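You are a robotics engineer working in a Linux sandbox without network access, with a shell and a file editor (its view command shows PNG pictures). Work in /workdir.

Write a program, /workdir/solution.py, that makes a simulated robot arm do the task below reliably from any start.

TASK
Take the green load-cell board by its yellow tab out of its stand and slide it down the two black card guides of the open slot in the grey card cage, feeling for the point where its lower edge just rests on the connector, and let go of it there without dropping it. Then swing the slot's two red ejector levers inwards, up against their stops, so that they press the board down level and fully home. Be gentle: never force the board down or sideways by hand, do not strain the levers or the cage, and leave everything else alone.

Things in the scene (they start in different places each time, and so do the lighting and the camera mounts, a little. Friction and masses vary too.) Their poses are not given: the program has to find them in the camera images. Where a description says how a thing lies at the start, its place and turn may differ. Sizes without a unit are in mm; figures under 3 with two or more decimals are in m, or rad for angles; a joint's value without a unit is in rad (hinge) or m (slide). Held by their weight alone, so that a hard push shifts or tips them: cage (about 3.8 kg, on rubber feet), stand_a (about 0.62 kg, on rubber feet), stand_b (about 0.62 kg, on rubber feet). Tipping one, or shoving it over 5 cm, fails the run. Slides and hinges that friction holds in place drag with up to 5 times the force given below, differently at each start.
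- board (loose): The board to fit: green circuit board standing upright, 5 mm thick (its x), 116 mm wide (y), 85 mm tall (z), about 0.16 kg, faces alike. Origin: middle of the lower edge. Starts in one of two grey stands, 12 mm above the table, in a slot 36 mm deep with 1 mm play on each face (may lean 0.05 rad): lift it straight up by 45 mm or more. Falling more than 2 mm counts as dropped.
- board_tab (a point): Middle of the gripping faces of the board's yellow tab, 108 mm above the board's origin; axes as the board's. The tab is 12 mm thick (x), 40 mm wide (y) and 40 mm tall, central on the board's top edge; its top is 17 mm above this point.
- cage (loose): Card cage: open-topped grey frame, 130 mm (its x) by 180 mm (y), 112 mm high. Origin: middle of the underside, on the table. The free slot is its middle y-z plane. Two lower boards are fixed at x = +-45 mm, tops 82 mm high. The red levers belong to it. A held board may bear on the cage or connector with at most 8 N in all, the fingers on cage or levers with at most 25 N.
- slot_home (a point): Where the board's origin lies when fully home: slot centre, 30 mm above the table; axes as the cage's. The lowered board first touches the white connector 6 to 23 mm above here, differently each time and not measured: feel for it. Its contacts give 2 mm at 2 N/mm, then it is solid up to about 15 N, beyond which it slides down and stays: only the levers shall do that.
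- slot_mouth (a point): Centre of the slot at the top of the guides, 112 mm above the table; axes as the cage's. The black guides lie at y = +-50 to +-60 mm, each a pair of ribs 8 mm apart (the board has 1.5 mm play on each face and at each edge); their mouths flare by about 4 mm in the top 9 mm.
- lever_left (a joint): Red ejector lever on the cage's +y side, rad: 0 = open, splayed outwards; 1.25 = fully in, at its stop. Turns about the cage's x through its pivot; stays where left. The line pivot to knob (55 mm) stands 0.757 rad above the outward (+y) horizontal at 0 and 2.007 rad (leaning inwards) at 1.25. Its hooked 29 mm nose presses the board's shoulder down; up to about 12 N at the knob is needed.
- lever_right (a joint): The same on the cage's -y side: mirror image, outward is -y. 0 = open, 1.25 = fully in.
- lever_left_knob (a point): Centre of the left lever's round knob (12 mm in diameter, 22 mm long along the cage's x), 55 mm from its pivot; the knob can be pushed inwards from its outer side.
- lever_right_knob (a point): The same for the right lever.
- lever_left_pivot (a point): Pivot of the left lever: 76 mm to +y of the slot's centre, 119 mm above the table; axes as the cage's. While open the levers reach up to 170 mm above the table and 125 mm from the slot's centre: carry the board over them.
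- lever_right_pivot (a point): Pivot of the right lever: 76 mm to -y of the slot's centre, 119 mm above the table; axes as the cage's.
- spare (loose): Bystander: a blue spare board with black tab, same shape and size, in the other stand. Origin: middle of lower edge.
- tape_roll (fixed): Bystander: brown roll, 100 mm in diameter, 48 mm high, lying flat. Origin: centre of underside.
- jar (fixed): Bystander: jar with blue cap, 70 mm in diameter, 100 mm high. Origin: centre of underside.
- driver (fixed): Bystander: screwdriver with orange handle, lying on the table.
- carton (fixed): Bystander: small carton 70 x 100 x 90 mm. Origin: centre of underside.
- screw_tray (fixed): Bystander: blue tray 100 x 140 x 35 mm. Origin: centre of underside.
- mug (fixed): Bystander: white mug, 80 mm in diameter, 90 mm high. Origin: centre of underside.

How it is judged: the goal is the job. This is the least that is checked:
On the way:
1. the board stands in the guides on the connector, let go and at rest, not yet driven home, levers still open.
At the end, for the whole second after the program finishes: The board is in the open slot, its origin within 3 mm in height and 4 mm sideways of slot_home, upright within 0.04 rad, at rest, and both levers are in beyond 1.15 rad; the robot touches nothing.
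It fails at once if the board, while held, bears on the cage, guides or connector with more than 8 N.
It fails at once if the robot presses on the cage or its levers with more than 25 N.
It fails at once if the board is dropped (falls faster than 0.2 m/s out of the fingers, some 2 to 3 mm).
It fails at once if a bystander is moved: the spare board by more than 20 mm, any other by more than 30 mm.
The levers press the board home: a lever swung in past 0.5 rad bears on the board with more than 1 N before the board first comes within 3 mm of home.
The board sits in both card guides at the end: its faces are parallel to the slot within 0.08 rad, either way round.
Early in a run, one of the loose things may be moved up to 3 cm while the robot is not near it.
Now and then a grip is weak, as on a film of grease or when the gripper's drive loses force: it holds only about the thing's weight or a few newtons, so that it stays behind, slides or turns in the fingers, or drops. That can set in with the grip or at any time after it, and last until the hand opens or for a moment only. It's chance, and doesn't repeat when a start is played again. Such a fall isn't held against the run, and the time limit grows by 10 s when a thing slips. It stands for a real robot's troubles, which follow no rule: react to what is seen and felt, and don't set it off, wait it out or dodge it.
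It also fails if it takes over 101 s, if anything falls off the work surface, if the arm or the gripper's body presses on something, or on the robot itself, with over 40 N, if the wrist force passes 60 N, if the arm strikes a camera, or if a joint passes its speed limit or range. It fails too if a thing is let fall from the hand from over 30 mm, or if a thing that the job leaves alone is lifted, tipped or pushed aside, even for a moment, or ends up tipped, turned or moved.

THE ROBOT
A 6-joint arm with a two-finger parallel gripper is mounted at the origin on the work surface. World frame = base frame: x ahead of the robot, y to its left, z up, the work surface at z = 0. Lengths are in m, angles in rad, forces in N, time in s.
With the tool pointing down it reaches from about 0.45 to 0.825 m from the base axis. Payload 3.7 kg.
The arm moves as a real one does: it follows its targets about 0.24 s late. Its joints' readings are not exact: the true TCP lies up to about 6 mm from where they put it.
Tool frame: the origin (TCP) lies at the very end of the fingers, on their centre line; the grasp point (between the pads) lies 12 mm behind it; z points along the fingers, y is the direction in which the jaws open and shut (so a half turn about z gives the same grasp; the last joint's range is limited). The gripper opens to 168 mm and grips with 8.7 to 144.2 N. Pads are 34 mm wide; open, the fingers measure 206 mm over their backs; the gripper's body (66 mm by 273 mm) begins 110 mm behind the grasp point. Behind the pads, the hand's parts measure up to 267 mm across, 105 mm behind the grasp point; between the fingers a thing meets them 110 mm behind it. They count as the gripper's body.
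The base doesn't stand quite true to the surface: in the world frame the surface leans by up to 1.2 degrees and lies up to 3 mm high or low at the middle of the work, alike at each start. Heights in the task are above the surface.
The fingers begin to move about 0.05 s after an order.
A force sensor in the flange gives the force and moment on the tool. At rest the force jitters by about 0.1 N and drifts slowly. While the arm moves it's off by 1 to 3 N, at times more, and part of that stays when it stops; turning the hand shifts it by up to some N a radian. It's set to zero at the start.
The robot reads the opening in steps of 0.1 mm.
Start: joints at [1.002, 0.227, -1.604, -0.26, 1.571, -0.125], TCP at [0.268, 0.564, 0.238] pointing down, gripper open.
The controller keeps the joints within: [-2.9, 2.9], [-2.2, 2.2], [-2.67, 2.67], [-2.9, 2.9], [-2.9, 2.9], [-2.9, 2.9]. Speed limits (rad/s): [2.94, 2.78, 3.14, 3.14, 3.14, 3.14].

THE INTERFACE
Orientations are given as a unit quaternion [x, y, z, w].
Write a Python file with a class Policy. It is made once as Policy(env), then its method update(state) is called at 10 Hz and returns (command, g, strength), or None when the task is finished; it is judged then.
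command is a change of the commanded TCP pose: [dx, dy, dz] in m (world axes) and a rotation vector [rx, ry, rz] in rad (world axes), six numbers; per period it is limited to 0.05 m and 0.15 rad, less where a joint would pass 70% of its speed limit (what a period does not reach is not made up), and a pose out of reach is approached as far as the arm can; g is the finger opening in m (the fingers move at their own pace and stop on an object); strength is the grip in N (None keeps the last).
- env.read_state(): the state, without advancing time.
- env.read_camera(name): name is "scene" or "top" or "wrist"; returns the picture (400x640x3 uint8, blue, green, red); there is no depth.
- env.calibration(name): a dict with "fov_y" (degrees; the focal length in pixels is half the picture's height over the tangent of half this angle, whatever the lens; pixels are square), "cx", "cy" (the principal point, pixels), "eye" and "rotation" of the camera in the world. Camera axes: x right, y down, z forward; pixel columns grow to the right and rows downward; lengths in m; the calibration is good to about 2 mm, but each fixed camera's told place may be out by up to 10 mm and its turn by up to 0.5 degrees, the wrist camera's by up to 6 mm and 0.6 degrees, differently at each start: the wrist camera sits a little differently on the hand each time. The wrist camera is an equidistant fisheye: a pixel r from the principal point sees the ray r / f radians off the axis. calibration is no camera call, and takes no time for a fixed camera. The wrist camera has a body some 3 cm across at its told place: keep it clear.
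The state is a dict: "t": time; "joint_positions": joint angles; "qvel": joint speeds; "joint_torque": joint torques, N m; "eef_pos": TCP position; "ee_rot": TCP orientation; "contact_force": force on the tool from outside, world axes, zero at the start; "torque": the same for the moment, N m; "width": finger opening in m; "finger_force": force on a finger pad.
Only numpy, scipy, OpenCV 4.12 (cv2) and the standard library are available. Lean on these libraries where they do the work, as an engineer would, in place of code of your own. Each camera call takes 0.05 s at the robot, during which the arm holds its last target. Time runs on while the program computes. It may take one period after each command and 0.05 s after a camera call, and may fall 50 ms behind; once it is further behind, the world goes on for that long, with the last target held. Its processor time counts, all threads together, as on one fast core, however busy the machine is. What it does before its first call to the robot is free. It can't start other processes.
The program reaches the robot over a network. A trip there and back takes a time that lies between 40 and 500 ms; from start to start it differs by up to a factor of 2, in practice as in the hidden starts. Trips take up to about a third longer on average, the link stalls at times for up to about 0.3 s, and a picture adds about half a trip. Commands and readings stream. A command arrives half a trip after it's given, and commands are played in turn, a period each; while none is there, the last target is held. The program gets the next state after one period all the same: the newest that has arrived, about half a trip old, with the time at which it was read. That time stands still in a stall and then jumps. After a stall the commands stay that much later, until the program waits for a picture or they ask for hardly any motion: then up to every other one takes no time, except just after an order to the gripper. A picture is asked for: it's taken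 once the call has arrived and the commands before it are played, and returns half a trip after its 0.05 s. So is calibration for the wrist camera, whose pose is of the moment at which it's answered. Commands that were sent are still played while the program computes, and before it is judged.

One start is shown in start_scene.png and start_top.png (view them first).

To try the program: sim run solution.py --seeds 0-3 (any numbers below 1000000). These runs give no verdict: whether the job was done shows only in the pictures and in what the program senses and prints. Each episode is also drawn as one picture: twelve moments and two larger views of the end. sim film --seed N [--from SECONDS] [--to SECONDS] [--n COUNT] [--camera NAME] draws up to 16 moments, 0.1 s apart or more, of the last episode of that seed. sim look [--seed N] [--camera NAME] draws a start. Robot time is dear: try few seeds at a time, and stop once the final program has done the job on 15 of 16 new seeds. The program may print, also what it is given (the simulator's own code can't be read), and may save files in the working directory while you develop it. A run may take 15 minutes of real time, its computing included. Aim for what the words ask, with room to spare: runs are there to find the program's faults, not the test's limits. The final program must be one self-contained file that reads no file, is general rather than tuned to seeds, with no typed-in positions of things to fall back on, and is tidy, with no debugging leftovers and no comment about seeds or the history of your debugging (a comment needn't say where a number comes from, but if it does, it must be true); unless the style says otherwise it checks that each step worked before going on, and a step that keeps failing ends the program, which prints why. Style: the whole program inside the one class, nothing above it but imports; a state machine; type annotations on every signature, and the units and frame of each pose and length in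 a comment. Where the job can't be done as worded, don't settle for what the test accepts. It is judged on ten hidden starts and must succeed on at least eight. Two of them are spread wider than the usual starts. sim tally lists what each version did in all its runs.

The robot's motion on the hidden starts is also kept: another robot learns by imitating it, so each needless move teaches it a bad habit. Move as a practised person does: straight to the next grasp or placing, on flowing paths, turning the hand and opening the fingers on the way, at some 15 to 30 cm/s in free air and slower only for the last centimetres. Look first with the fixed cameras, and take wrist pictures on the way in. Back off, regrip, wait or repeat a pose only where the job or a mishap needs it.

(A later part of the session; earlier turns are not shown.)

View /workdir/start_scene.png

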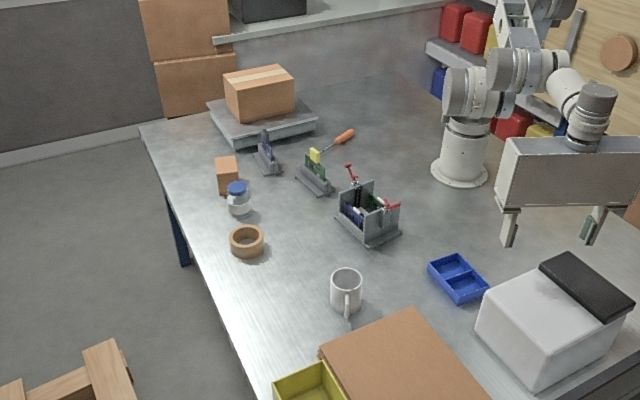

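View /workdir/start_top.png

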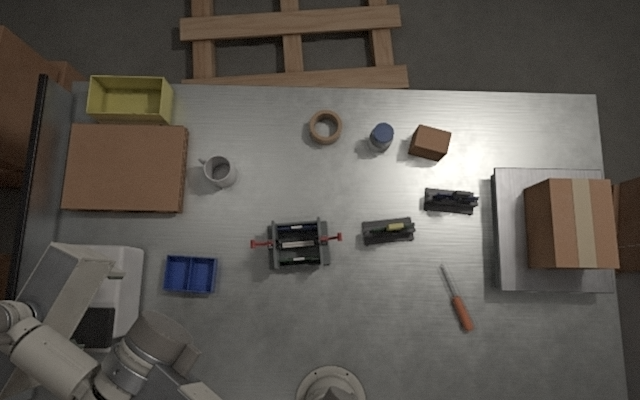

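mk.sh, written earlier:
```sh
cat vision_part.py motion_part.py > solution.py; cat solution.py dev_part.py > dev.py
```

```bash
cd /workdir && cat -n solution.py | sed -n 1,400p
```

```bash
cd /workdir && cat -n solution.py | sed -n 400,900p
```

```bash
cd /workdir && cat dev_part.py an.py sm.py mk.sh; ls d; sim tally
```

```text
     1	from itertools import combinations
     2	from operator import itemgetter
     3	from types import SimpleNamespace
     4	from typing import Any, Generator, Optional, Sequence
     5	
     6	import cv2
     7	import numpy as np
     8	from scipy.spatial.transform import Rotation
     9	from scipy.stats import qmc
    10	
    11	
    12	class Policy:
    13	    """Fits the green board into the card cage and closes both ejector levers.
    14	
    15	    A state machine. Each state is a generator that yields one commanded TCP
    16	    pose per period and returns the name of the next state:
    17	
    18	        survey -> approach -> grasp -> carry -> align -> lower -> release
    19	               -> swing (once for each lever) -> inspect -> done
    20	
    21	    Things are located by fitting the edges of simple shape models to pictures.
    22	    Board and slot are measured in the same wrist picture, so that the errors
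    23	    of the joint readings and of the camera mount cancel.
    24	
    25	    Lengths are in m, angles in rad, forces in N and times in s; only the shape
    26	    models are written in mm. A pose is a 4x4 matrix, in the world frame unless
    27	    its comment names another. The cage, stand and board frames have x across
    28	    the board, y along it and z up; of the two senses of y, the one that points
    29	    to the wrist camera's side of the hand is used.
    30	    """
    31	
    32	    PERIOD = 0.1  # s
    33	    TRIES = 5  # failures of one state that end the program
    34	    TABLE_NORMAL = np.array([0.010, 0.0, 1.0])  # world; the surface's lean, as measured
    35	    TABLE_POINT = np.array([0.55, 0.0, 0.002])  # m, world; on the surface, as measured
    36	
    37	    # Heights of the board's lower edge (m), in the stand's or the cage's frame.
    38	    IN_STAND = 0.012
    39	    CARRY = 0.200  # clears the open levers even if the tab has slid in the fingers
    40	    HOVER = 0.119
    41	    MOUTH = 0.112
    42	    CONNECTOR = (0.036, 0.053)  # lowest and highest first touch
    43	    HOME = 0.030
    44	
    45	    TAB = 0.012  # m, thickness
    46	    GRIP_FORCE, FIRM_GRIP_FORCE = 25.0, 60.0  # N
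    47	    SENSOR_TO_EDGE = 0.35  # m, along tool z; from the force sensor to the board's lower edge
    48	
    49	    PIVOT = (0.076, 0.119)  # m, cage frame; outward distance and height
    50	    LEVER = 0.055  # m, pivot to knob
    51	    LEVER_OPEN, LEVER_SWING = 0.757, 1.25  # rad; above the outward horizontal, and travel
    52	    KNOB_TO_TCP = 0.0225  # m, along cage y, while the fingers' side touches the knob
    53	    OVER_LEVERS = 0.187  # m, cage frame; TCP height that clears the tab and the knobs
    54	    ARM_STIFFNESS = 4000.0  # N/m
    55	
    56	    def __init__(self, env: Any) -> None:
    57	        self.scatter = np.float32(2 * qmc.Sobol(6, scramble=False).random(4096) - 1)
    58	        self.cage_shape = self.cage_model()
    59	        self.stand_shape = self.stand_model()
    60	        self.board_shape = self.board_model()
    61	        # Tool in the board's frame (m): jaws across the tab, tips 6 mm above the shoulders.
    62	        self.grip = self.pose((0, 0, 0.091), np.array([1, 1, 0]) * np.pi / np.sqrt(2))
    63	        self.held = np.linalg.inv(self.grip)  # pose of the board in the tool frame
    64	        self.cage: Optional[np.ndarray] = None  # world pose
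    65	        self.stand: Optional[np.ndarray] = None  # world pose
    66	        self.margin = 0.003  # m, cage z; how far the board's height may be misjudged
    67	        self.dodges: list[float] = []  # m, cage y; shifts to try when an edge catches
    68	        self.to_swing = [(1, 0.0), (-1, 0.0)]  # levers: side (sign of cage y), angle (rad)
    69	        self.stop_force = 8.0  # N, least push that shows a lever to be at its stop
    70	        self.failures: dict[str, int] = {}
    71	
    72	        self.env = env
    73	        self.lens = env.calibration("wrist")
    74	        self.now = env.read_state()
    75	        self.goal = self.hand()  # commanded world pose of the TCP
    76	        # Pose of the wrist camera in the tool frame; corrected once the fingers are seen.
    77	        self.mount = np.linalg.inv(self.goal) @ self.quat_pose(self.lens["eye"], self.lens["rotation"])
    78	        self.finger_sights: list = []
    79	        self.unloaded = self.now  # a state read at rest, with nothing touched
    80	        self.opening, self.strength = self.now["width"], self.GRIP_FORCE  # m, N
    81	        self.enter("survey")
    82	
    83	    # ---------------------------------------------------------- state machine
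    84	
    85	    def update(self, state: dict) -> Optional[tuple[np.ndarray, float, float]]:
    86	        """Runs the current state for one period."""
    87	        self.now = state
    88	        while self.steps is not None:
    89	            try:
    90	                goal = next(self.steps)  # world pose of the TCP
    91	            except StopIteration as finished:
    92	                self.enter(finished.value)
    93	                continue
    94	            command = np.r_[goal[:3, 3] - self.goal[:3, 3], self.turn_between(self.goal, goal)]
    95	            self.goal = goal
    96	            return command, self.opening, self.strength
    97	        return None
    98	
    99	    def enter(self, state: str) -> None:
   100	        """Starts a state; "done" and "stopped" end the program."""
   101	        self.state = state
   102	        self.steps = None if state in ("done", "stopped") else getattr(self, state)()
   103	
   104	    def retry(self, state: str, reason: str) -> str:
   105	        """The state to go on from after a failure, unless the step keeps failing."""
   106	        self.failures[self.state] = self.failures.get(self.state, 0) + 1
   107	        if self.failures[self.state] >= self.TRIES:
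   108	            return self.give_up(f"{reason}, {self.TRIES} times over")
   109	        print(f"In '{self.state}': {reason}; going on from '{state}'.")
   110	        return state
   111	
   112	    def give_up(self, reason: str) -> str:
   113	        """Says why the job cannot be finished."""
   114	        print(f"Stopped in '{self.state}': {reason}.")
   115	        return "stopped"
   116	
   117	    def survey(self) -> Generator:
   118	        """Finds cage and board with the fixed cameras, before the arm moves."""
   119	        for camera, least_match in (("top", 0.45), ("scene", 0.6)):
   120	            if self.cage is None or self.stand is None:
   121	                view = self.fixed_view(camera)
   122	                if self.cage is None:
   123	                    self.cage = self.find_cage(view, least_match)
   124	                if self.stand is None:
   125	                    self.stand = self.find_stand(view, least_match)
   126	        if self.cage is None or self.stand is None:
   127	            yield self.goal
   128	            return self.retry("survey", "the cage or the board is not seen")
   129	        self.choose_senses()
   130	        self.finger_sights = [self.finger_sight(self.wrist_view())]
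   131	        return "approach"
   132	
   133	    def approach(self) -> Generator:
   134	        """Goes to just above the tab and measures the stand with the wrist camera."""
   135	        self.opening = 0.05
   136	        over = self.stand @ self.pose((0, 0, self.IN_STAND + 0.075)) @ self.grip
   137	        if np.linalg.norm((over - self.goal)[:2, 3]) > 0.05:
   138	            yield from self.glide(self.pose((0, 0, 0.04)) @ over, over, blend=1.0)
   139	        else:
   140	            yield from self.glide(over)
   141	        yield from self.settle(0.001)
   142	        view = self.wrist_view()
   143	        if self.finger_sights and not self.correct_mount(view):
   144	            return self.retry("approach", "the fingers are not recognised in the wrist picture")
   145	        found = self.locate(view, self.stand_shape, self.stand)
   146	        if found.match < 0.45:
   147	            return self.retry("approach", "the board is not seen in its stand")
   148	        self.stand = found.pose
   149	        return "grasp"
   150	
   151	    def grasp(self) -> Generator:
   152	        """Comes down over the tab and closes on it."""
   153	        board = self.stand @ self.pose((0, 0, self.IN_STAND))
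   154	        self.opening = 0.034
   155	        yield from self.glide(board @ self.pose((0, 0, 0.055)) @ self.grip, board @ self.grip,
   156	                              speed=0.15, blend=0.7)
   157	        yield from self.settle(0.003)
   158	        self.opening = 0.0
   159	        for _ in range(12):
   160	            yield self.goal
   161	            if self.holding() and self.squeezing():
   162	                self.held = np.linalg.inv(self.hand()) @ board
   163	                self.held[1, 3] = 0  # the pads centre the tab
   164	                self.held[:3, :3] = self.grip[:3, :3].T
   165	                return "carry"
   166	        self.opening = 0.05
   167	        yield from self.wait(3)
   168	        return self.retry("approach", "the fingers have no firm hold of the tab")
   169	
   170	    def carry(self) -> Generator:
   171	        """Lifts the board out, takes it over the slot and down to the guides' mouth."""
   172	        lifted = self.pose((0, 0, self.CARRY)) @ self.grip  # tool in stand or cage frame
   173	        for goal in self.glide(self.stand @ lifted, self.cage @ lifted, speed=0.25, blend=0.33):
   174	            if not self.holding():
   175	                if np.linalg.norm(self.local(self.stand, self.hand())[:2]) > 0.02:
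   176	                    return self.give_up("the board fell on the way to the cage")
   177	                return self.retry("approach", "the board slipped and stayed in its stand")
   178	            yield goal
   179	        yield from self.settle(0.001)
   180	        if not any(self.look_at_slot() for _ in range(self.TRIES)):
   181	            return self.give_up("the board in the hand or the cage below it is not seen")
   182	        yield from self.glide(self.holding_at(0.18), self.holding_at(self.HOVER + self.margin - 0.003),
   183	                              speed=0.15)
   184	        return "align"
   185	
   186	    def align(self) -> Generator:
   187	        """Measures the board against the slot from close by, and lines them up."""
   188	        yield from self.settle(0.0004)
   189	        if not self.holding():
   190	            return "release"
   191	        if not self.look_at_slot():
   192	            return self.retry("align", "the board in the hand or the slot is not seen")
   193	        self.unloaded = self.now
   194	        if self.edge_height(self.hand()) < self.MOUTH - self.margin:
   195	            return "lower"
   196	        dodge = self.dodges.pop(0) if self.dodges else 0.0  # m, cage y
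   197	        lined_up = self.holding_at(self.MOUTH + self.margin, dodge)
   198	        lined_up[:2, 3] += (self.goal - self.hand())[:2, 3]  # m, world; what the arm falls short
   199	        shift = np.linalg.norm((lined_up - self.goal)[:2, 3])  # m, world
   200	        yield from self.glide(lined_up, speed=0.02)
   201	        if shift > 0.001:
   202	            yield from self.settle(0.0004)
   203	        return "lower"
   204	
   205	    def lower(self) -> Generator:
   206	        """Slides the board down the guides until it is felt to rest on the connector.
   207	
   208	        It creeps where an edge may catch on the mouth and where the connector
   209	        may be, and gives way to any push from the side.
   210	        """
   211	        axes = self.cage[:3, :3]
   212	        low, high = self.CONNECTOR[0] - self.margin, self.CONNECTOR[1] + self.margin  # m, cage z
   213	        entered = self.MOUTH - self.margin - 0.001  # m, cage z
   214	        lifts = [0.0] * 8  # N, cage z; recent forces, to follow the sensor's drift
   215	        squeezing, read_at = self.squeezing(), -1.0
   216	        while self.edge_height(self.hand()) > low:
   217	            if not self.holding():
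   218	                return "release"
   219	            if squeezing and not self.squeezing():
   220	                return self.retry("align", "the grip went weak")
   221	            if self.now["t"] == read_at:  # the link has stalled: do not go on blind
   222	                yield self.goal
   223	                continue
   224	            read_at = self.now["t"]
   225	            force, moment = self.load()
   226	            height, aim = self.edge_height(self.hand()), self.edge_height(self.goal)  # m, cage z
   227	            drift = np.median(lifts[-16:-4])
   228	            lifts.append(force[2])
   229	            side = np.array([-moment[1], moment[0]]) / self.SENSOR_TO_EDGE  # N, cage x and y
   230	            rise = force[2] - drift
   231	            caught = height > entered and rise > 0.7 and abs(moment[0]) > 0.04
   232	            if caught or rise > (2.5 if high < height < entered else 1.3) or np.hypot(*side) > 3:
   233	                if height > high:
   234	                    return (yield from self.back_off(force, moment))
   235	                yield self.shifted(self.goal, axes @ (0, 0, height - aim - 0.0004))
   236	                felt = []
   237	                for _ in range(4):
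   238	                    yield self.goal
   239	                    felt.append(self.load()[0][2] - drift)
   240	                if np.mean(felt[-2:]) > 0.9:
   241	                    return "release"
   242	                continue
   243	            if aim > entered:
   244	                step = 0.00025  # m per period
   245	            else:
   246	                step = np.clip(min(0.5 * (entered - aim), 0.3 * (aim - high)), 0.0003, 0.004)
   247	            give = 0.00004 * (side - np.clip(side, -0.3, 0.3))  # m, cage x and y
   248	            yield self.shifted(self.goal, axes @ np.r_[give, -step])
   249	        return "release"
   250	
   251	    def back_off(self, force: np.ndarray, moment: np.ndarray) -> Generator:
   252	        """Eases off an obstacle met with this force (N) and moment (N m), cage axes."""
   253	        height = self.edge_height(self.hand())  # m, cage z
   254	        at_mouth = height > self.MOUTH - self.margin - 0.002
   255	        if at_mouth and not self.dodges:
   256	            away = -np.sign(moment[0] - 0.5 * self.SENSOR_TO_EDGE * force[1])  # from the caught corner
   257	            self.dodges = [away * shift for shift in (0.0012, -0.0012, 0.0024, -0.0024)]
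   258	        rise = height - self.edge_height(self.goal) + (0.005 if at_mouth else 0.001)  # m, cage z
   259	        yield self.shifted(self.goal, self.cage[:3, 2] * rise)
   260	        yield from self.wait(4)
   261	        return self.retry("align", "the board met something above the connector")
   262	
   263	    def release(self) -> Generator:
   264	        """Lets go and checks that the board stands in the guides."""
   265	        self.opening = 0.032
   266	        yield from self.wait(3)
   267	        view = self.wrist_view()
   268	        self.unloaded = self.now
   269	        board = self.board_in_slot(view, np.mean(self.CONNECTOR), 0.014)
   270	        if board is None:
   271	            return self.retry("release", "the board is not seen standing in the slot")
   272	        return "swing"
   273	
   274	    def swing(self) -> Generator:
   275	        """Takes the closed fingers round to the next lever's knob and pushes it in."""
   276	        side, angle = self.to_swing.pop(0)
   277	        out = self.finger_out(angle) + 0.008  # m, outward along cage y
   278	        along = self.local(self.cage, self.goal)[1]  # m, cage y
   279	        for goal in self.glide(self.tool_at(0, along, self.OVER_LEVERS),
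   280	                               self.tool_at(0, side * out, self.OVER_LEVERS),
   281	                               self.tool_at(0, side * out, self.finger_height(out)), blend=0.38):
   282	            if abs(self.local(self.cage, self.hand())[1]) > 0.04:  # clear of the tab
   283	                self.opening = 0.0
   284	            yield goal
   285	        at_stop = yield from self.push_lever(side, out)
   286	        x, _, z = self.local(self.cage, self.goal)  # m, cage frame
   287	        along = self.local(self.cage, self.hand())[1]  # m, cage y
   288	        for clear in (0.001, 0.004, 0.006):  # m, outward; unloads the knob before rising
   289	            yield self.tool_at(x, along + side * clear, z)
   290	        return "swing" if at_stop and self.to_swing else "inspect"
   291	
   292	    def push_lever(self, side: int, out: float) -> Generator:
   293	        """Follows a knob's arc from `out` (m, outward along cage y); whether the stop was felt.
   294	
   295	        A stiff lever takes about as much force as slides the cage. So the harder
   296	        the push, the slower it goes, and once the lever is upright the fingers
   297	        also bear down on the knob, which holds the cage on its feet.
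   298	        """
   299	        stop = self.finger_out(self.LEVER_SWING)  # m, outward along cage y
   300	        give = np.zeros(3)  # m, cage axes; yielded to the forces across the push
   301	        track = []  # (time, how far out the fingers are in m)
   302	        step = steady = 0.0  # m per period; N, the push smoothed
   303	        while True:
   304	            if track and self.now["t"] == track[-1][0]:  # the link has stalled
   305	                yield self.goal
   306	                continue
   307	            force, _ = self.load()
   308	            push, reached = side * force[1], side * self.local(self.cage, self.hand())[1]
   309	            track.append((self.now["t"], reached))
   310	            then, before = track[-3:][0]
   311	            halted = len(track) > 3 and before - reached < 0.001 * (self.now["t"] - then)
   312	            if reached < stop + 0.005 and halted and push > self.stop_force:
   313	                return reached > stop - 0.005
   314	            if push > 19 or np.linalg.norm(force) > 22 or reached < stop - 0.007:
   315	                return False
   316	            steady += 0.5 * (max(push, 0) - steady)
   317	            expected = out + steady / self.ARM_STIFFNESS  # m, outward; where the fingers get to
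   318	            fastest = np.interp(push, (4, 8, 12), (0.003, 0.0014, 0.0007))
   319	            step = min(np.clip(0.3 * (expected - stop - 0.003), 0.00025, fastest), step + 0.001)
   320	            out -= step
   321	            share = np.interp(self.lever_pushed(expected), (0, 0.45, 0.6, 0.8), (-0.8, -0.2, 0.1, 0.55))
   322	            down = min(share * steady, 8.0)  # N, cage z; wanted on the knob
   323	            give += 0.00003 * np.array([force[0], 0, force[2] - down]) * (push > 1.5)
   324	            give = np.clip(give, -0.003, 0.003)
   325	            height = self.finger_height(expected - step) + give[2] - 0.5 * down / self.ARM_STIFFNESS
   326	            yield self.tool_at(give[0], side * out, height)
   327	
   328	    def inspect(self) -> Generator:
   329	        """Rises clear and checks that both levers are in and the board is home."""
   330	        along = self.local(self.cage, self.goal)[1]  # m, cage y
   331	        path = [self.tool_at(0, along, 0.195)]
   332	        if along > 0:  # only from the far side does the camera see both levers
   333	            path.append(self.tool_at(0, -0.085, 0.195))
   334	        yield from self.glide(*path, speed=0.2, blend=0.38)
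   335	        yield from self.settle(0.001)
   336	        view = self.wrist_view()
   337	        self.unloaded = self.now
   338	        view.blockers.append((self.board_shape, self.cage @ self.pose((0, 0, self.HOME))))
   339	        found = self.locate(view, self.cage_shape, self.cage)
   340	        if found.match < 0.45:
   341	            return self.retry("inspect", "the cage is not seen")
   342	        self.cage = found.pose
   343	        angles = [(side, self.lever_angle(view, side)) for side in (1, -1)]
   344	        self.to_swing = sorted((lever for lever in angles if lever[1] < self.LEVER_SWING - 0.05),
   345	                               key=itemgetter(1))
   346	        if self.to_swing:
   347	            self.stop_force += 2
   348	            return self.retry("swing", "a lever is short of its stop")
   349	        board = self.board_in_slot(view, self.HOME, 0.006)  # m, cage frame
   350	        if board is None or abs(board[2] - self.HOME) > 0.004:
   351	            return self.retry("inspect", "the board is not seen to be home")
   352	        print(f"Done: board {1000 * (board[2] - self.HOME):+.1f} mm from home, "
   353	              f"levers at {angles[0][1]:.2f} and {angles[1][1]:.2f} rad.")
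   354	        return "done"
   355	
   356	    # ----------------------------------------------------------------- motion
   357	
   358	    def glide(self, *goals: np.ndarray, speed: float = 0.28, blend: float = 0.5) -> Generator:
   359	        """Flows through world poses of the TCP at up to `speed` (m/s).
   360	
   361	        Each leg overlaps the one before by the share `blend`, which rounds the
   362	        corners. Legs bend around the base, to keep within the arm's reach.
   363	        """
   364	        start = last = self.goal
   365	        legs, end, previous = [], 0.0, 0.0
   366	        for goal in goals:
   367	            turn = self.turn_between(last, goal)
   368	            length = np.linalg.norm((goal - last)[:3, 3])  # m
   369	            cruise = max(length / speed, np.linalg.norm(turn), 0.25)  # s; turns at up to 1 rad/s
   370	            ramp = min(cruise, 0.6)  # s
   371	            begin = end - blend * min(previous, cruise + ramp)
   372	            legs.append((begin, cruise, ramp, self.polar(goal) - self.polar(last), turn))
   373	            last, end, previous = goal, begin + cruise + ramp, cruise + ramp
   374	        for time in np.linspace(0, end, int(np.ceil(end / self.PERIOD)) + 1)[1:]:
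   375	            place, pose = self.polar(start), start.copy()
   376	            for begin, cruise, ramp, shift, turn in legs:
   377	                share = (self.eased(time - begin, ramp) - self.eased(time - begin - cruise, ramp)) / cruise
   378	                place += share * shift
   379	                pose[:3, :3] = Rotation.from_rotvec(share * turn).as_matrix() @ pose[:3, :3]
   380	            pose[:3, 3] = place[0] * np.cos(place[1]), place[0] * np.sin(place[1]), place[2]
   381	            yield pose
   382	
   383	    @staticmethod
   384	    def eased(time: float, ramp: float) -> float:
   385	        """Way covered after `time` (s) when easing up to unit speed over `ramp` (s)."""
   386	        part = np.clip(time / ramp, 0, 1)
   387	        return ramp * part ** 3 * (1 - part / 2) + max(time - ramp, 0)
   388	
   389	    def settle(self, creep: float) -> Generator:
   390	        """Lets the arm catch up, until it moves less than `creep` (m) in a period."""
   391	        for _ in range(15):
   392	            before = self.now
   393	            yield self.goal
   394	            moved = np.linalg.norm(self.now["eef_pos"] - before["eef_pos"])  # m, world
   395	            away = np.linalg.norm(self.now["eef_pos"] - self.goal[:3, 3])  # m, world
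   396	            if self.now["t"] - before["t"] > 0.05 and moved < creep and away < 0.0015 + creep:
   397	                return
   398	
   399	    def wait(self, periods: int) -> Generator:
   400	        """Holds the commanded pose."""
```

```text
   400	        """Holds the commanded pose."""
   401	        for _ in range(periods):
   402	            yield self.goal
   403	
   404	    def choose_senses(self) -> None:
   405	        """Picks the senses of the stand's and cage's y that turn the hand the least."""
   406	        half_turn = self.pose((0, 0, 0), (0, 0, np.pi))
   407	        options = []
   408	        for stand in (self.stand, self.stand @ half_turn):
   409	            for cage in (self.cage, self.cage @ half_turn):
   410	                last, joint = self.goal, self.now["joint_positions"][5]
   411	                effort = 0.0  # rad
   412	                for pose in (stand @ self.grip, cage @ self.grip):
   413	                    turn = self.turn_between(last, pose)[2]
   414	                    joint += self.polar(pose)[1] - self.polar(last)[1] - turn
   415	                    effort += abs(turn) + 100 * max(abs(joint) - 2.7, 0)  # last joint's range
   416	                    last = pose
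   417	                options.append((effort, len(options), stand, cage))
   418	        _, _, self.stand, self.cage = min(options)
   419	
   420	    def holding_at(self, height: float, along: float = 0.0) -> np.ndarray:
   421	        """World pose of the TCP that puts the board's origin at this cage z and y (m)."""
   422	        return self.cage @ self.pose((0, along, height)) @ np.linalg.inv(self.held)
   423	
   424	    def tool_at(self, x: float, y: float, z: float) -> np.ndarray:
   425	        """World pose of the TCP at a point (m, cage frame), jaws across the slot."""
   426	        return self.cage @ self.pose((x, y, z), self.turn_between(np.eye(4), self.grip))
   427	
   428	    def finger_out(self, angle: float) -> float:
   429	        """How far outward (m, cage y) the TCP is when it pushes a lever at `angle`."""
   430	        return self.PIVOT[0] + self.LEVER * np.cos(self.LEVER_OPEN + angle) + self.KNOB_TO_TCP
   431	
   432	    def lever_pushed(self, out: float) -> float:
   433	        """A lever's angle (rad) when the TCP that pushes it is `out` (m, outward along cage y)."""
   434	        cosine = (out - self.KNOB_TO_TCP - self.PIVOT[0]) / self.LEVER
   435	        return max(np.arccos(np.clip(cosine, -0.6, 1)) - self.LEVER_OPEN, 0)
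   436	
   437	    def finger_height(self, out: float) -> float:
   438	        """TCP height (m, cage z) for pushing a knob from `out` (m, outward along cage y).
   439	
   440	        The tips start well below the knob's centre and rise as it rolls on them.
   441	        """
   442	        angle = self.lever_pushed(out)
   443	        below = 0.011 - 0.0055 * angle  # m
   444	        return self.PIVOT[1] + self.LEVER * np.sin(self.LEVER_OPEN + angle) - below
   445	
   446	    # ---------------------------------------------------------------- sensing
   447	
   448	    def hand(self) -> np.ndarray:
   449	        """World pose of the TCP as the joints read."""
   450	        return self.quat_pose(self.now["eef_pos"], self.now["ee_rot"])
   451	
   452	    def holding(self) -> bool:
   453	        """Whether the fingers stand a tab's thickness apart."""
   454	        return abs(self.now["width"] - self.TAB) < 0.003
   455	
   456	    def squeezing(self) -> bool:
   457	        """Whether the fingers grip with about the force ordered."""
   458	        return self.now["finger_force"] > 0.6 * self.GRIP_FORCE
   459	
   460	    def load(self) -> tuple[np.ndarray, np.ndarray]:
   461	        """Force (N) and moment (N m) of contacts on the tool, cage axes."""
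   462	        force, moment = (self.now[key] - self.unloaded[key] for key in ("contact_force", "torque"))
   463	        return force @ self.cage[:3, :3], moment @ self.cage[:3, :3]
   464	
   465	    def edge_height(self, hand: np.ndarray) -> float:
   466	        """Height (m, cage z) of the board's lower edge for a world pose of the TCP."""
   467	        return self.local(self.cage, hand @ self.held)[2]
   468	
   469	    def fixed_view(self, camera: str) -> SimpleNamespace:
   470	        """A picture from a fixed camera."""
   471	        lens = self.env.calibration(camera)
   472	        pose = self.quat_pose(lens["eye"], lens["rotation"])  # world
   473	        return self.make_view(self.env.read_camera(camera), lens, pose, fisheye=False)
   474	
   475	    def wrist_view(self) -> SimpleNamespace:
   476	        """A picture from the wrist camera, with the hand blocking part of it."""
   477	        picture = self.env.read_camera("wrist")
   478	        self.now = self.env.read_state()
   479	        view = self.make_view(picture, self.lens, self.hand() @ self.mount, fisheye=True)
   480	        view.blockers = [(self.hand_model(self.now["width"]), self.hand())]
   481	        return view
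   482	
   483	    def finger_sight(self, view: SimpleNamespace) -> tuple[SimpleNamespace, SimpleNamespace]:
   484	        """A wrist view taken to the tool frame, paired with the fingers' model."""
   485	        in_tool = SimpleNamespace(**{**vars(view), "camera": self.mount, "blockers": []})
   486	        return in_tool, view.blockers[0][0]
   487	
   488	    def correct_mount(self, view: SimpleNamespace) -> bool:
   489	        """Corrects the camera's mount from where the fingers appear at two openings."""
   490	        sights = self.finger_sights + [self.finger_sight(view)]
   491	        near = self.search(sights, np.eye(4), (0.009, 0.009, 0.007, 0, 0, 0.012))
   492	        found = self.fit(sights, near, (0.002, 0.002, 0.002, 0.002, 0.002, 0.004, 1e-4))
   493	        if found.match < 0.4:
   494	            return False
   495	        self.mount = np.linalg.inv(found.pose) @ self.mount
   496	        view.camera = self.hand() @ self.mount
   497	        self.finger_sights = []
   498	        return True
   499	
   500	    def locate(self, view: SimpleNamespace, model: SimpleNamespace, last: np.ndarray) -> SimpleNamespace:
   501	        """Fits a thing on the table that is within 5 cm of its `last` world pose."""
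   502	        sights = [(view, model)]
   503	        doubt = (0.003, 0.003, 0.003, 0.005, 0.005, 0.02, 0.004)
   504	        found = self.fit(sights, last, doubt)
   505	        if found.match > 0.7:
   506	            return found
   507	        moved = self.fit(sights, self.search(sights, last, (0.05, 0.05, 0.004, 0, 0, 0.15)), doubt)
   508	        return moved if moved.match > found.match else found
   509	
   510	    def look_at_slot(self) -> bool:
   511	        """Measures the board in the hand and the cage below it; whether both are seen."""
   512	        view = self.wrist_view()
   513	        hand = self.hand()
   514	        sights = [(view, self.board_shape)]
   515	        if self.edge_height(hand) < self.MOUTH:
   516	            view.blockers.append((self.cage_shape, self.cage))
   517	        board = self.fit(sights, hand @ self.held, (0.0004, 0.001, 0.001, 0.005, 0.003, 0.003, 1e-4))
   518	        if board.match < 0.75:
   519	            lowered = self.nudged(self.board_shape, hand @ self.held, np.array([0, 0, -0.014, 0, 0, 0]))
   520	            near = self.search(sights, lowered, (0.0005, 0.005, 0.018, 0.2, 0, 0))
   521	            slid = self.fit(sights, near, (0.0005, 0.002, 0.004, 0.03, 0.005, 0.004, 1e-4))
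   522	            if slid.match > board.match + 0.1:
   523	                print("The board has slid in the fingers; allowing for it.")
   524	                board, self.margin, self.strength = slid, 0.006, self.FIRM_GRIP_FORCE
   525	        view.blockers[1:] = [(self.board_shape, board.pose)]
   526	        cage = self.locate(view, self.cage_shape, self.cage)
   527	        if board.match < 0.4 or cage.match < 0.45:
   528	            return False
   529	        self.held, self.cage = np.linalg.inv(hand) @ board.pose, cage.pose
   530	        return True
   531	
   532	    def board_in_slot(self, view: SimpleNamespace, height: float, span: float) -> Optional[np.ndarray]:
   533	        """The board's origin (m, cage frame), if it stands in the slot at cage z `height` +- `span`."""
   534	        view.blockers[1:] = [(self.cage_shape, self.cage)]
   535	        sights = [(view, self.board_shape)]
   536	        near = self.search(sights, self.cage @ self.pose((0, 0, height)), (0.004, 0.004, span, 0, 0, 0))
   537	        found = self.fit(sights, near, (0.002, 0.002, 0.003, 0.01, 0.015, 0.01, 1e-4))
   538	        origin = self.local(self.cage, found.pose)
   539	        return origin if found.match > 0.4 and np.all(abs(origin[:2]) < 0.006) else None
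   540	
   541	    def lever_angle(self, view: SimpleNamespace, side: int) -> float:
   542	        """Angle (rad) of the lever on the +y (1) or -y (-1) side of the cage."""
   543	        angles = np.arange(0, self.LEVER_SWING + 0.2, 0.02)
   544	        lean = self.LEVER_OPEN + angles[:, None]
   545	        knobs = np.stack(np.broadcast_arrays(  # m, cage frame; points near the knob's ends
   546	            np.array([-0.009, -0.007, 0.007, 0.009]),
   547	            side * (self.PIVOT[0] + self.LEVER * np.cos(lean)),
   548	            self.PIVOT[1] + self.LEVER * np.sin(lean)), axis=-1)
   549	        at = self.pixels(view, self.apply(np.linalg.inv(view.camera) @ self.cage, knobs))
   550	        redness = cv2.remap(view.colours["red"], np.float32(at), None, cv2.INTER_LINEAR).mean(1)
   551	        if redness.max() < 0.5:  # an open knob may be out of sight
   552	            return 0.0
   553	        rough = np.median(angles[redness >= 0.8 * redness.max()])
   554	        found = self.fit([(view, self.lever_model(side, rough))], self.cage, (1e-4,) * 3 + (0.05,) + (1e-4,) * 3)
   555	        return rough + side * self.turn_between(self.cage, found.pose) @ self.cage[:3, 0]
   556	
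   557	    # ------------------------------------------------------------------ poses
   558	
   559	    @staticmethod
   560	    def pose(position: Sequence[float], turn: Sequence[float] = (0, 0, 0)) -> np.ndarray:
   561	        """Pose from a position (m) and a rotation vector (rad) in the same frame."""
   562	        pose = np.eye(4)
   563	        pose[:3, :3] = Rotation.from_rotvec(turn).as_matrix()
   564	        pose[:3, 3] = position
   565	        return pose
   566	
   567	    @staticmethod
   568	    def apply(pose: np.ndarray, points: np.ndarray) -> np.ndarray:
   569	        """Points (m) taken from the pose's own frame to its parent frame."""
   570	        return points @ pose[:3, :3].T + pose[:3, 3]
   571	
   572	    @staticmethod
   573	    def local(frame: np.ndarray, pose: np.ndarray) -> np.ndarray:
   574	        """Origin (m) of a world pose in the frame of another."""
   575	        return (pose - frame)[:3, 3] @ frame[:3, :3]
   576	
   577	    @staticmethod
   578	    def polar(pose: np.ndarray) -> np.ndarray:
   579	        """Radius (m), bearing (rad) and height (m) of a world pose about the base."""
   580	        x, y, z = pose[:3, 3]
   581	        return np.array([np.hypot(x, y), np.arctan2(y, x), z])
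   582	
   583	    @staticmethod
   584	    def turn_between(start: np.ndarray, end: np.ndarray) -> np.ndarray:
   585	        """Rotation vector (rad) from one pose to another, in their parent's axes."""
   586	        return Rotation.from_matrix(end[:3, :3] @ start[:3, :3].T).as_rotvec()
   587	
   588	    def shifted(self, pose: np.ndarray, shift: np.ndarray) -> np.ndarray:
   589	        """A world pose moved by `shift` (m, world axes)."""
   590	        return self.pose(shift) @ pose
   591	
   592	    def quat_pose(self, position: np.ndarray, quat: np.ndarray) -> np.ndarray:
   593	        """Pose from a position (m) and an xyzw quaternion in the same frame."""
   594	        return self.pose(position, Rotation.from_quat(quat).as_rotvec())
   595	
   596	    def on_table(self, point: np.ndarray, along: np.ndarray) -> np.ndarray:
   597	        """World pose standing on the surface under `point` (m), y towards `along`."""
   598	        up = self.TABLE_NORMAL / np.linalg.norm(self.TABLE_NORMAL)
   599	        across = np.cross(along, up)
   600	        across /= np.linalg.norm(across)
   601	        pose = np.eye(4)
   602	        pose[:3, :3] = np.column_stack([across, np.cross(up, across), up])
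   603	        pose[:3, 3] = point - up * (up @ (point - self.TABLE_POINT))
   604	        return pose
   605	
   606	    # ----------------------------------------------------------- shape models
   607	
   608	    @staticmethod
   609	    def line(start: Sequence[float], end: Sequence[float], step: float = 2.5) -> np.ndarray:
   610	        """Points (m) about `step` mm apart between two ends (mm, model frame)."""
   611	        start, end = np.array(start, float), np.array(end, float)
   612	        count = max(2, int(np.linalg.norm(end - start) / step))
   613	        share = (np.arange(count)[:, None] + 0.5) / count
   614	        return (start + share * (end - start)) / 1000
   615	
   616	    def edge(self, start: Sequence[float], end: Sequence[float],
   617	             faces: Sequence[Sequence[float]] = ((1, 0, 0), (-1, 0, 0)),
   618	             crease: bool = False, step: float = 2.5) -> np.ndarray:
   619	        """Rows of point (m), direction, two face normals and crease flag.
   620	
   621	        The ends are in mm, model frame. An edge is looked for where it is an
   622	        outline; a crease also where both of its faces are seen.
   623	        """
   624	        start, end = np.array(start, float), np.array(end, float)
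   625	        along = (end - start) / np.linalg.norm(end - start)
   626	        points = self.line(start + along, end - along, step)
   627	        rest = np.r_[along, np.ravel(faces), crease]
   628	        return np.hstack([points, np.tile(rest, (len(points), 1))])
   629	
   630	    def box_edges(self, box: np.ndarray, crease: bool = False) -> np.ndarray:
   631	        """Edge rows of a box given by its low and high corner (mm, model frame)."""
   632	        rows = []
   633	        for axis in range(3):
   634	            others = [(axis + 1) % 3, (axis + 2) % 3]
   635	            for sides in np.ndindex(2, 2):
   636	                ends = box.copy()
   637	                ends[:, others] = box[sides, others]
   638	                faces = np.eye(3)[others] * (2 * np.array(sides)[:, None] - 1)
   639	                rows.append(self.edge(ends[0], ends[1], faces, crease))
   640	        return np.vstack(rows)
   641	
   642	    @staticmethod
   643	    def box(x: Sequence[float], y: Sequence[float], z: Sequence[float]) -> np.ndarray:
   644	        """Low and high corner from the extents along each axis (mm, model frame)."""
   645	        return np.sort(np.array([x, y, z], float).T, axis=0)
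   646	
   647	    @staticmethod
   648	    def model(edges: np.ndarray, solids: list, marks: list, centre: Sequence[float],
   649	              give: Optional[np.ndarray] = None) -> SimpleNamespace:
   650	        """Bundles edge rows, view-blocking boxes (mm) and (colour, points) marks.
   651	
   652	        The model is turned about `centre` (mm) when fitted. `give` is how far
< truncated lines 254-285 >
...angle: float) -> SimpleNamespace:
   685	        """The knob of the lever on the +y (1) or -y (-1) side at `angle` (rad); cage frame."""
   686	        pivot = 1000 * np.array(self.PIVOT) * (side, 1)  # mm, y and z
   687	        lean = self.LEVER_OPEN + angle
   688	        knob = pivot + 1000 * self.LEVER * np.array([side * np.cos(lean), np.sin(lean)])  # mm, y and z
   689	        edges = []
   690	        for around in np.arange(16) * np.pi / 8:
   691	            at = knob + 6 * np.array([np.cos(around), np.sin(around)])
   692	            faces = [(0, np.cos(around + d), np.sin(around + d)) for d in (-np.pi / 16, np.pi / 16)]
   693	            edges.append(self.edge((-11, *at), (11, *at), faces))
   694	        return self.model(np.vstack(edges), [], [], (0, *pivot))
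   695	
   696	    def board_model(self) -> SimpleNamespace:
   697	        """The board with its tab, about the middle of its lower edge."""
   698	        plate = self.box((-2.5, 2.5), (-58, 58), (0, 85))
   699	        tab = self.box((-6, 6), (-20, 20), (85, 125))
   700	        marks = [("yellow", self.line((x, -20, 125), (x, 20, 125), 4)) for x in (-4, 4)]
   701	        marks += [("yellow", self.line((0, 20, 85), (0, 20, 125), 8)),
   702	                  ("green", self.line((0, 30, 85), (0, 58, 85), 4)),
   703	                  ("green", self.line((0, -30, 85), (0, -58, 85), 4))]
   704	        # Seen edge-on, only the short cross edges tell where the board is along itself.
   705	        ends = [self.edge((-half, y, z), (half, y, z), ((0, y, 0), (0, 0, up)), True, 0.7)
   706	                for half, y, z, up in ((2.5, 58, 85, 1), (2.5, 58, 0, -1), (2.5, -58, 85, 1),
   707	                                       (6, 20, 125, 1), (6, 20, 85, -1), (6, -20, 125, 1))]
   708	        edges = np.vstack([self.box_edges(plate), self.box_edges(tab), *ends])
   709	        chips = self.box((-6, 6), (-44, 44), (38, 76))
   710	        return self.model(edges, [plate, tab, chips], marks, (0, 0, 108))
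   711	
   712	    def stand_model(self) -> SimpleNamespace:
   713	        """The stand with the board in it; the tab's lean is its unknown."""
   714	        base = self.box((-35, 35), (-75, 75), (3, 12))
   715	        jaws = self.box((-13.5, 13.5), (-75, 75), (12, 48))
   716	        board = self.board_model()
   717	        rise = np.array([0, 0, 0.012])  # m, stand frame; to the board's origin
   718	        board.edges[:, :3] += rise
   719	        board_edges = board.edges[board.edges[:, 2] > 0.055]
   720	        jaw_edges = self.box_edges(jaws)
   721	        edges = np.vstack([self.box_edges(base), jaw_edges[jaw_edges[:, 2] > 0.047], board_edges])
   722	        give = np.zeros((len(edges), 3))
   723	        give[-len(board_edges):, 0] = (board_edges[:, 2] - 0.030) / 0.107
   724	        solids = [base, jaws, *((board.solids + rise) * 1000)]
   725	        marks = [(colour, points + rise) for colour, points in board.marks.items()]
   726	        return self.model(edges, solids, marks, (0, 0, 110), give)
   727	
   728	    def hand_model(self, width: float) -> SimpleNamespace:
   729	        """The fingers at an opening of `width` (m) and the gripper's body; tool frame."""
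   730	        edges = []
   731	        solids = [self.box((-33, 33), (-140, 140), (-200, -128))]
   732	        for side in (1, -1):
   733	            face, groove, seam, back, root = side * (width * 500 + np.array([-1.2, 5.1, 9.1, 17.2, 20.2]))
   734	            inside = (-0.3, -side, 0)  # the groove shows only from well inside the pad
   735	            edges += [self.edge((15, seam, -6), (15, seam, -55)),
   736	                      self.edge((15, face + side, -6), (15, face + side, -55), ((1, 0, 0), inside)),
   737	                      self.edge((16, back, -6), (15, root, -75)),
   738	                      self.edge((15, face, -3.3), (15, seam, -3.3)),
   739	                      self.edge((16, seam, -3.3), (16, back, -3.3)),
   740	                      self.edge((15, face, -3.3), (-1.2, groove, -3.3), ((0, 0, 1), inside)),
   741	                      self.edge((-1.2, groove, -3.3), (-15, face, -3.3), ((0, 0, 1), inside)),
   742	                      self.edge((-15, face, -5), (-15, face, -40), ((0, 0, 1), inside))]
   743	            solids += [self.box((-15, 15), (face + side, seam), (-66, -3)),
   744	                       self.box((-16, 16), (seam, root), (-128, -3))]
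   745	        hand = self.model(np.vstack(edges), solids, [], (0, 0, -20))
   746	        hand.hides_itself = False
   747	        return hand
   748	
   749	    # ----------------------------------------------------------------- vision
   750	
   751	    def make_view(self, picture: np.ndarray, lens: dict, camera: np.ndarray,
   752	                  fisheye: bool) -> SimpleNamespace:
   753	        """Prepares a picture taken from the world pose `camera` for fitting."""
   754	        table = np.median(picture[100:280:4, 160:500:4].reshape(-1, 3), axis=0)
   755	        image = np.float32(picture * (150 / np.maximum(table, 20)))  # evens out the lighting
   756	        blue, green, red = cv2.split(image)
   757	        ridges = cv2.morphologyEx(cv2.min(blue, red), cv2.MORPH_TOPHAT, np.ones((21, 21)))
   758	        colours = {
   759	            "red": (red - green - 1.5 * abs(green - blue)) / 45,
   760	            "yellow": (green - blue - 0.7 * abs(red - green)) / 30,
   761	            "green": (green - cv2.max(red, blue)) / 15,
   762	            "white": ridges / 70}
   763	        colours = {name: np.clip(level, 0, 1) for name, level in colours.items()}
   764	        smooth = cv2.GaussianBlur(image, (0, 0), 0.8)
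   765	        right, down = (cv2.Sobel(smooth, -1, *order) / 8 for order in ((1, 0), (0, 1)))
   766	        mean = np.full((1, 3), 1 / 3)
   767	        xx, xy, yy = (cv2.transform(a * b, mean) for a, b in ((right, right), (right, down), (down, down)))
   768	        grain = cv2.merge([part / (xx + yy + 30) for part in (xx, xy, yy)])  # edge directions
   769	        return SimpleNamespace(
   770	            camera=camera, fisheye=fisheye, colours=colours, grain=grain, blockers=[],
   771	            light=(image / 160) ** 2.2 * 73,  # edges lie true only in linear light
   772	            focal=picture.shape[0] / 2 / np.tan(np.radians(lens["fov_y"]) / 2),
   773	            middle=np.array([lens["cx"], lens["cy"]]))
   774	
   775	    @staticmethod
   776	    def pixels(view: SimpleNamespace, points: np.ndarray) -> np.ndarray:
   777	        """Pixel coordinates of points (m, camera frame)."""
   778	        if view.fisheye:
   779	            radius = np.hypot(points[..., 0], points[..., 1]) + 1e-9
   780	            scale = np.arctan2(radius, points[..., 2]) / radius
   781	        else:
   782	            scale = 1 / points[..., 2]
   783	        return points[..., :2] * (view.focal * scale)[..., None] + view.middle
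   784	
   785	    def seen(self, view: SimpleNamespace, model: SimpleNamespace, pose: np.ndarray,
   786	             points: np.ndarray) -> np.ndarray:
   787	        """Which points (m, model frame) of a model at `pose` the camera can see."""
   788	        at = self.pixels(view, self.apply(np.linalg.inv(view.camera) @ pose, points))
   789	        free = np.all((at > 4) & (at < np.array(view.light.shape[1::-1]) - 4), axis=1)
   790	        own = [(model, pose)] if getattr(model, "hides_itself", True) else []
   791	        for blocker, blocker_pose in own + view.blockers:
   792	            inverse = np.linalg.inv(blocker_pose)
   793	            start = self.apply(inverse @ pose, points)[:, None]  # m, blocker's frame
   794	            ray = self.apply(inverse, view.camera[:3, 3]) - start + 1e-12
   795	            margin = 0.0002 if blocker is model else -0.001  # m
   796	            low = (blocker.solids[:, 0] + margin - start) / ray
   797	            high = (blocker.solids[:, 1] - margin - start) / ray
   798	            enter, leave = np.minimum(low, high).max(2), np.maximum(low, high).min(2)
   799	            free &= ~np.any((enter < leave) & (leave > 0) & (enter < 1), axis=1)
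   800	        return free
   801	
   802	    def outline(self, view: SimpleNamespace, model: SimpleNamespace, pose: np.ndarray,
   803	                length: float) -> tuple[np.ndarray, np.ndarray, np.ndarray]:
   804	        """Indices, pixels and image normals of the visible edge points."""
   805	        to_camera = np.linalg.inv(view.camera) @ pose
   806	        edges = model.edges
   807	        points = edges[:, :3] + length * model.give
   808	        sight = np.linalg.inv(to_camera)[:3, 3] - points
   809	        first, second = (np.sum(sight * edges[:, k:k + 3], axis=1) > 0 for k in (6, 9))
   810	        index = np.flatnonzero((first != second) | (first & (edges[:, 12] > 0)))
   811	        index = index[self.seen(view, model, pose, edges[index, :3])]
   812	        at = self.pixels(view, self.apply(to_camera, points[index]))
   813	        ahead = self.pixels(view, self.apply(to_camera, points[index] + edges[index, 3:6] / 1000))
   814	        normal = (ahead - at)[:, ::-1] * (-1, 1)
   815	        size = np.linalg.norm(normal, axis=1)
   816	        keep = size > 0.15 * size.max(initial=0)
   817	        return index[keep], at[keep], normal[keep] / size[keep, None]
   818	
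   819	    @staticmethod
   820	    def find_edges(view: SimpleNamespace, at: np.ndarray, normal: np.ndarray,
   821	                   reach: float) -> tuple[np.ndarray, np.ndarray]:
   822	        """Offset (pixels) along each normal to the likeliest edge, and its weight."""
   823	        steps = np.arange(-reach - 1, reach + 1.01, 0.5)
   824	        grid = at[:, None] + steps[:, None] * normal[:, None]
   825	        along = normal[:, None, ::-1] * (-1, 1)
   826	        profile = sum(cv2.remap(view.light, np.float32(grid + k * along), None, cv2.INTER_CUBIC)
   827	                      for k in (-1, 0, 1)) / 3
   828	        slope = np.linalg.norm(profile[:, 2:] - profile[:, :-2], axis=2)
   829	        before, here, after = slope[:, :-2], slope[:, 1:-1], slope[:, 2:]
   830	        steps = steps[2:-2]
   831	        merit = here * (here >= after) * (here > before) * np.exp(-1.4 * (steps / reach) ** 2)
   832	        best = (np.arange(len(at)), merit.argmax(1))
   833	        bend = np.minimum(before[best] - 2 * here[best] + after[best], -1e-6)
   834	        offset = steps[best[1]] + np.clip(0.25 * (before[best] - after[best]) / bend, -0.5, 0.5)
   835	        return offset, np.clip((here[best] - 3) / 12, 0, 1) * (merit[best] > 0)
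   836	
   837	    def nudged(self, model: SimpleNamespace, pose: np.ndarray, change: np.ndarray) -> np.ndarray:
   838	        """The pose shifted (m) and turned about the model's centre (rad), model axes."""
   839	        step = self.pose(change[:3] + model.centre, change[3:6])
   840	        step[:3, 3] -= step[:3, :3] @ model.centre
   841	        return pose @ step
   842	
   843	    def flow(self, view: SimpleNamespace, model: SimpleNamespace, pose: np.ndarray,
   844	             points: np.ndarray, give: np.ndarray) -> tuple[np.ndarray, np.ndarray]:
   845	        """Pixels of points (m, model frame) and their rates with the seven unknowns."""
   846	        to_camera = np.linalg.inv(view.camera) @ pose
   847	        axes = np.eye(3)[:, None]
   848	        moves = np.concatenate([axes + 0 * points, np.cross(axes, points - model.centre), [give]])
   849	        at = self.pixels(view, self.apply(to_camera, points))
   850	        return at, (self.pixels(view, self.apply(to_camera, points + 1e-4 * moves)) - at) / 1e-4
   851	
   852	    def search(self, sights: list, pose: np.ndarray, span: Sequence[float]) -> np.ndarray:
   853	        """The pose within +-span (3 m, 3 rad; model axes) that best fits the sights.
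   854	
   855	        A sight is a (view, model) pair. Colours and edge directions are scored,
   856	        from coarse to fine.
   857	        """
   858	        for shrink in (1, 0.3, 0.1):
   859	            reach = np.array(span) * shrink
   860	            score = np.zeros(len(self.scatter))
   861	            for view, model in sights:
   862	                index, _, normal = (part[::2] for part in self.outline(view, model, pose, 0))
   863	                across = normal[:, [0, 0, 1]] * normal[:, [0, 1, 1]] * (1, 2, 1)
   864	                groups = [(view.grain, model.edges[index, :3], across)]
   865	                for colour, points in model.marks.items():
   866	                    points = points[self.seen(view, model, pose, points)]
   867	                    groups.append((view.colours[colour], points, np.full(len(points), 2)))
   868	                for level, points, weight in groups:
   869	                    if len(points) == 0:
   870	                        continue
   871	                    at, rates = self.flow(view, model, pose, points, 0 * points)
   872	                    rates = np.float32(rates[:6] * reach[:, None, None])
   873	                    blur = max(0.7, 0.07 * np.linalg.norm(rates, axis=2).mean(1).max())
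   874	                    tried = np.float32(at) + np.tensordot(self.scatter, rates, 1)
   875	                    values = cv2.remap(cv2.GaussianBlur(level, (0, 0), blur), tried, None, cv2.INTER_LINEAR)
   876	                    score += values.reshape(len(score), -1) @ np.float32(weight).ravel()
   877	            pose = self.nudged(model, pose, self.scatter[score.argmax()] * reach)
   878	        return pose
   879	
   880	    def fit(self, sights: list, pose: np.ndarray, doubt: Sequence[float]) -> SimpleNamespace:
   881	        """Fits the edges of (view, model) sights, starting from `pose`.
   882	
   883	        `doubt` is how far that start may be off: 3 m and 3 rad in model axes,
   884	        then the unknown length (m). The result holds the pose, that length and
   885	        the share of edge points that lie on an edge of the picture.
   886	        """
   887	        doubt = np.array(doubt)
   888	        change, match = np.zeros(7), 0.0
   889	        for reach in (3.5, 3, 2, 1.5, 1.5):  # pixels
   890	            rows = []
   891	            for view, model in sights:
   892	                guess = self.nudged(model, pose, change)
   893	                index, at, normal = self.outline(view, model, guess, change[6])
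   894	                if len(index) < 10:
   895	                    return SimpleNamespace(pose=pose, length=0.0, match=0.0)
   896	                give = model.give[index]
   897	                _, rates = self.flow(view, model, guess, model.edges[index, :3] + change[6] * give, give)
   898	                rows.append(np.c_[np.sum(rates * normal, axis=2).T, *self.find_edges(view, at, normal, reach)])
   899	            rates, offset, weight = np.split(np.vstack(rows), [7, 8], axis=1)
   900	            noise, step = 0.35 * reach, np.zeros(7)  # pixels; m and rad
```

```text


import pickle, os
Base = Policy
class Policy(Base):
    def __init__(s, env):
        s.log=[]; s.pics=[]; s.fits=[]
        class E:
            def read_state(_): return env.read_state()
            def calibration(_,n): return env.calibration(n)
            def read_camera(_,n):
                im=env.read_camera(n)
                s.pics.append(dict(n=n,im=im,st=env.read_state(),state=s.state,c=env.calibration(n) if n!='wrist' else s.lens,mount=getattr(s,'mount',None),held=s.held,cage=getattr(s,'cage',None),stand=getattr(s,'stand',None)));return im
        super().__init__(E())
    def enter(s,n):
        s.trace=getattr(s,'trace','')+' %s@%.1f'%(n,s.now['t']);super().enter(n)
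    def fit(s,sights,pose,doubt):
        r=super().fit(sights,pose,doubt);m=sights[-1][1]
        s.fits.append(dict(pic=len(s.pics)-1,name=next((k for k,v in vars(s).items() if v is m),'hand'),start=pose,pose=r.pose,length=r.length,match=r.match,camera=sights[-1][0].camera));return r
    def update(s,st):
        try: o=super().update(st)
        except Exception:
            import traceback;traceback.print_exc();o=None
        s.log.append(dict(st=s.now,unl=s.unloaded,goal=s.goal,state=s.state,g=s.opening,cage=getattr(s,'cage',None),held=s.held))
        k=0
        while not hasattr(s,'fn'):
            try: open('/workdir/d/r%03d.pkl'%k,'x').close(); s.fn='/workdir/d/r%03d.pkl'%k
            except FileExistsError: k+=1
        if o is None or len(s.log)%20==0: pickle.dump((s.pics,s.log,s.fits),open(s.fn,'wb'))
        if o is None: print(s.fn,s.trace)
        return o
import pickle,cv2,numpy as np,sys,time
np.set_printoptions(precision=2,suppress=True,linewidth=200)
ns={};exec(open('solution.py').read(),ns);Pol=ns['Policy']
class Env:
    def calibration(s,n): return dict(eye=np.zeros(3),rotation=np.array([1.,0,0,0]))
    def read_state(s): return dict(eef_pos=np.zeros(3),ee_rot=np.array([1.,0,0,0]),width=.168,t=0,contact_force=np.zeros(3),torque=np.zeros(3))
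p=Pol(Env());p.turn_of=lambda T:p.turn_between(np.eye(4),T);_mv=p.make_view
def mv(im,*a,**k):
    v=_mv(im,*a,**k);v.picture=im;return v
p.make_view=mv
exec('def draw'+open('vt.py').read().split('def draw')[1].split('if __name__')[0])
def load(k): return pickle.load(open('d/r%03d.pkl'%int(k),'rb'))
def H(st): return p.quat_pose(st['eef_pos'],st['ee_rot'])
def trace(k,t0,t1):
    P,L,F=load(k)
    for l in L:
        st=l['st']
        if t0<=st['t']<=t1 and l['cage'] is not None:
            C=np.linalg.inv(l['cage']);h=C@H(st);g=C@l['goal']
            print('%.2f'%st['t'],l['state'][:6],'tcp',h[:3,3]*1e3,'lead',(g-h)[:3,3]*1e3,'bz %.1f'%((h@l['held'])[2,3]*1e3),'F',C[:3,:3]@(st['contact_force']-l['unl']['contact_force']),'T',C[:3,:3]@(st['torque']-l['unl']['torque'])*100,'w %.1f %.1f'%(st['width']*1e3,st['finger_force']))
def fits(k):
    P,L,F=load(k);ims=[]
    for f in F:
        d=np.linalg.inv(f['start'])@f['pose'];print(f['pic'],f['name'][:5],f['pose'][:3,3]*1e3,f['pose'][:3,2]*1e3,'d',d[:3,3]*1e3,p.turn_of(d)*1e3,'len %.1f match %.2f'%(f['length']*1e3,f['match']))
    for i,q in enumerate(P):
        if q['n']!='wrist' or q['state']=='survey': continue
        fs=[f for f in F if f['pic']==i and f['name']!='hand' and hasattr(p,f['name'])];fs=list({f['name']:f for f in sorted(fs,key=lambda f:f['match'])}.values())
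        v=p.make_view(q['im'],q['c'],fs[-1]['camera'] if fs else np.eye(4),True);v.blockers=[(p.hand_model(q['st']['width']),H(q['st']))]
        ims.append(draw(p,v,[(getattr(p,f['name']),f['pose'],f['length']) for f in fs],(150,240),3,(348,185)))
    return ims
if __name__=='__main__':
    if len(sys.argv)>2: trace(sys.argv[1],float(sys.argv[2]),float(sys.argv[3]))
    else: sheet(fits(sys.argv[1]),4)
from an import *
for k in sys.argv[1:]:
    P,L,F=load(k);print('== run',k)
    def ft(l): C=l['cage'][:3,:3];return (l['st']['contact_force']-l['unl']['contact_force'])@C,(l['st']['torque']-l['unl']['torque'])@C
    def loc(l): return p.local(l['cage'],H(l['st']))*1e3
    lo=[l for l in L if l['state']=='lower']
    if lo:
        f=np.array([ft(l)[0] for l in lo]);t=np.array([ft(l)[1] for l in lo])/.35;z=np.array([p.local(l['cage'],H(l['st'])@l['held'])[2]*1e3 for l in lo]);pre=z>z.min()+2.5
        print(' lower: endz %.1f maxFz %.1f preFz %.2f..%.2f side x %.2f..%.2f y %.2f..%.2f'%(z[-1],f[:,2].max(),f[pre,2].min(),f[pre,2].max(),(-t[pre,1]).min(),(-t[pre,1]).max(),t[pre,0].min(),t[pre,0].max()),'held',lo[0]['held'][:3,3]*1e3,p.turn_between(p.grip.T,lo[0]['held'])*1e3,'cage n',lo[0]['cage'][:3,2]*1e3,lo[0]['cage'][:3,3]*1e3)
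    for sd in (1,-1):
        sw=[l for l in L if l['state'] in('swing','inspect') and sd*loc(l)[1]>50 and sd*ft(l)[1][0]>.35]
        if sw:
            f=np.array([ft(l)[0] for l in sw]);y=np.array([sd*loc(l)[1] for l in sw]);o=np.argsort(y)
            print(' lever %+d stop %.1f z %.1f peak %.1f'%(sd,y.min(),loc(sw[y.argmin()])[2],np.linalg.norm(f,axis=1).max()),f[np.linalg.norm(f,axis=1).argmax()],' '.join('%d:%.0f/%.0f'%(Y,np.interp(Y,y[o],sd*f[o,1]),np.interp(Y,y[o],f[o,2])) for Y in(132,122,112,104,96,88,80)))
    print(' fits',' '.join('%s%d:%.2f'%(f['name'][0],f['pic'],f['match']) for f in F))
    c=[f for f in F if f['name']=='cage_shape' and f['match']>.45]
    if len(c)>2: print(' cage moved',p.local(lo[0]['cage'],c[-1]['pose']@p.pose((0,0,.112)))*1e3, 'hand',[f['pose'][:3,3]*1e3 for f in F if f['name']=='hand'][0])
cat solution.py dev_part.py > dev.py
g0.pkl
g1.pkl
lk
mc.pk
ms.pk
pc.pk
ps.pk
r000.pkl
r001.pkl
r002.pkl
r003.pkl
r004.pkl
r005.pkl
r006.pkl
s0.pkl
v0.png
v1.png
version 1, grab.py: 2 runs, on seeds 0-1; peak wrist force 0 N, highest fall 0 mm, largest shift of a thing to be left alone 0 mm
version 2, survey.py: 1 runs, on seeds 0; peak wrist force 0 N, highest fall 0 mm, largest shift of a thing to be left alone 0 mm
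version 3, survey.py: 1 runs, on seeds 0; peak wrist force 2 N, highest fall 0 mm, largest shift of a thing to be left alone 0 mm
version 4, dev.py: 1 runs, on seeds 1; peak wrist force 29 N, highest fall 0 mm, largest shift of a thing to be left alone 7 mm
version 5, dev.py: 1 runs, on seeds 1; peak wrist force 17 N, highest fall 0 mm, largest shift of a thing to be left alone 1 mm
version 6, dev.py: 2 runs, on seeds 0,24; peak wrist force 18 N, highest fall 0 mm, largest shift of a thing to be left alone 2 mm
version 7, dev.py: 4 runs, on seeds 0,2-4; peak wrist force 20 N, highest fall 0 mm, largest shift of a thing to be left alone 2 mm
The program as it stands hasn't run.
```

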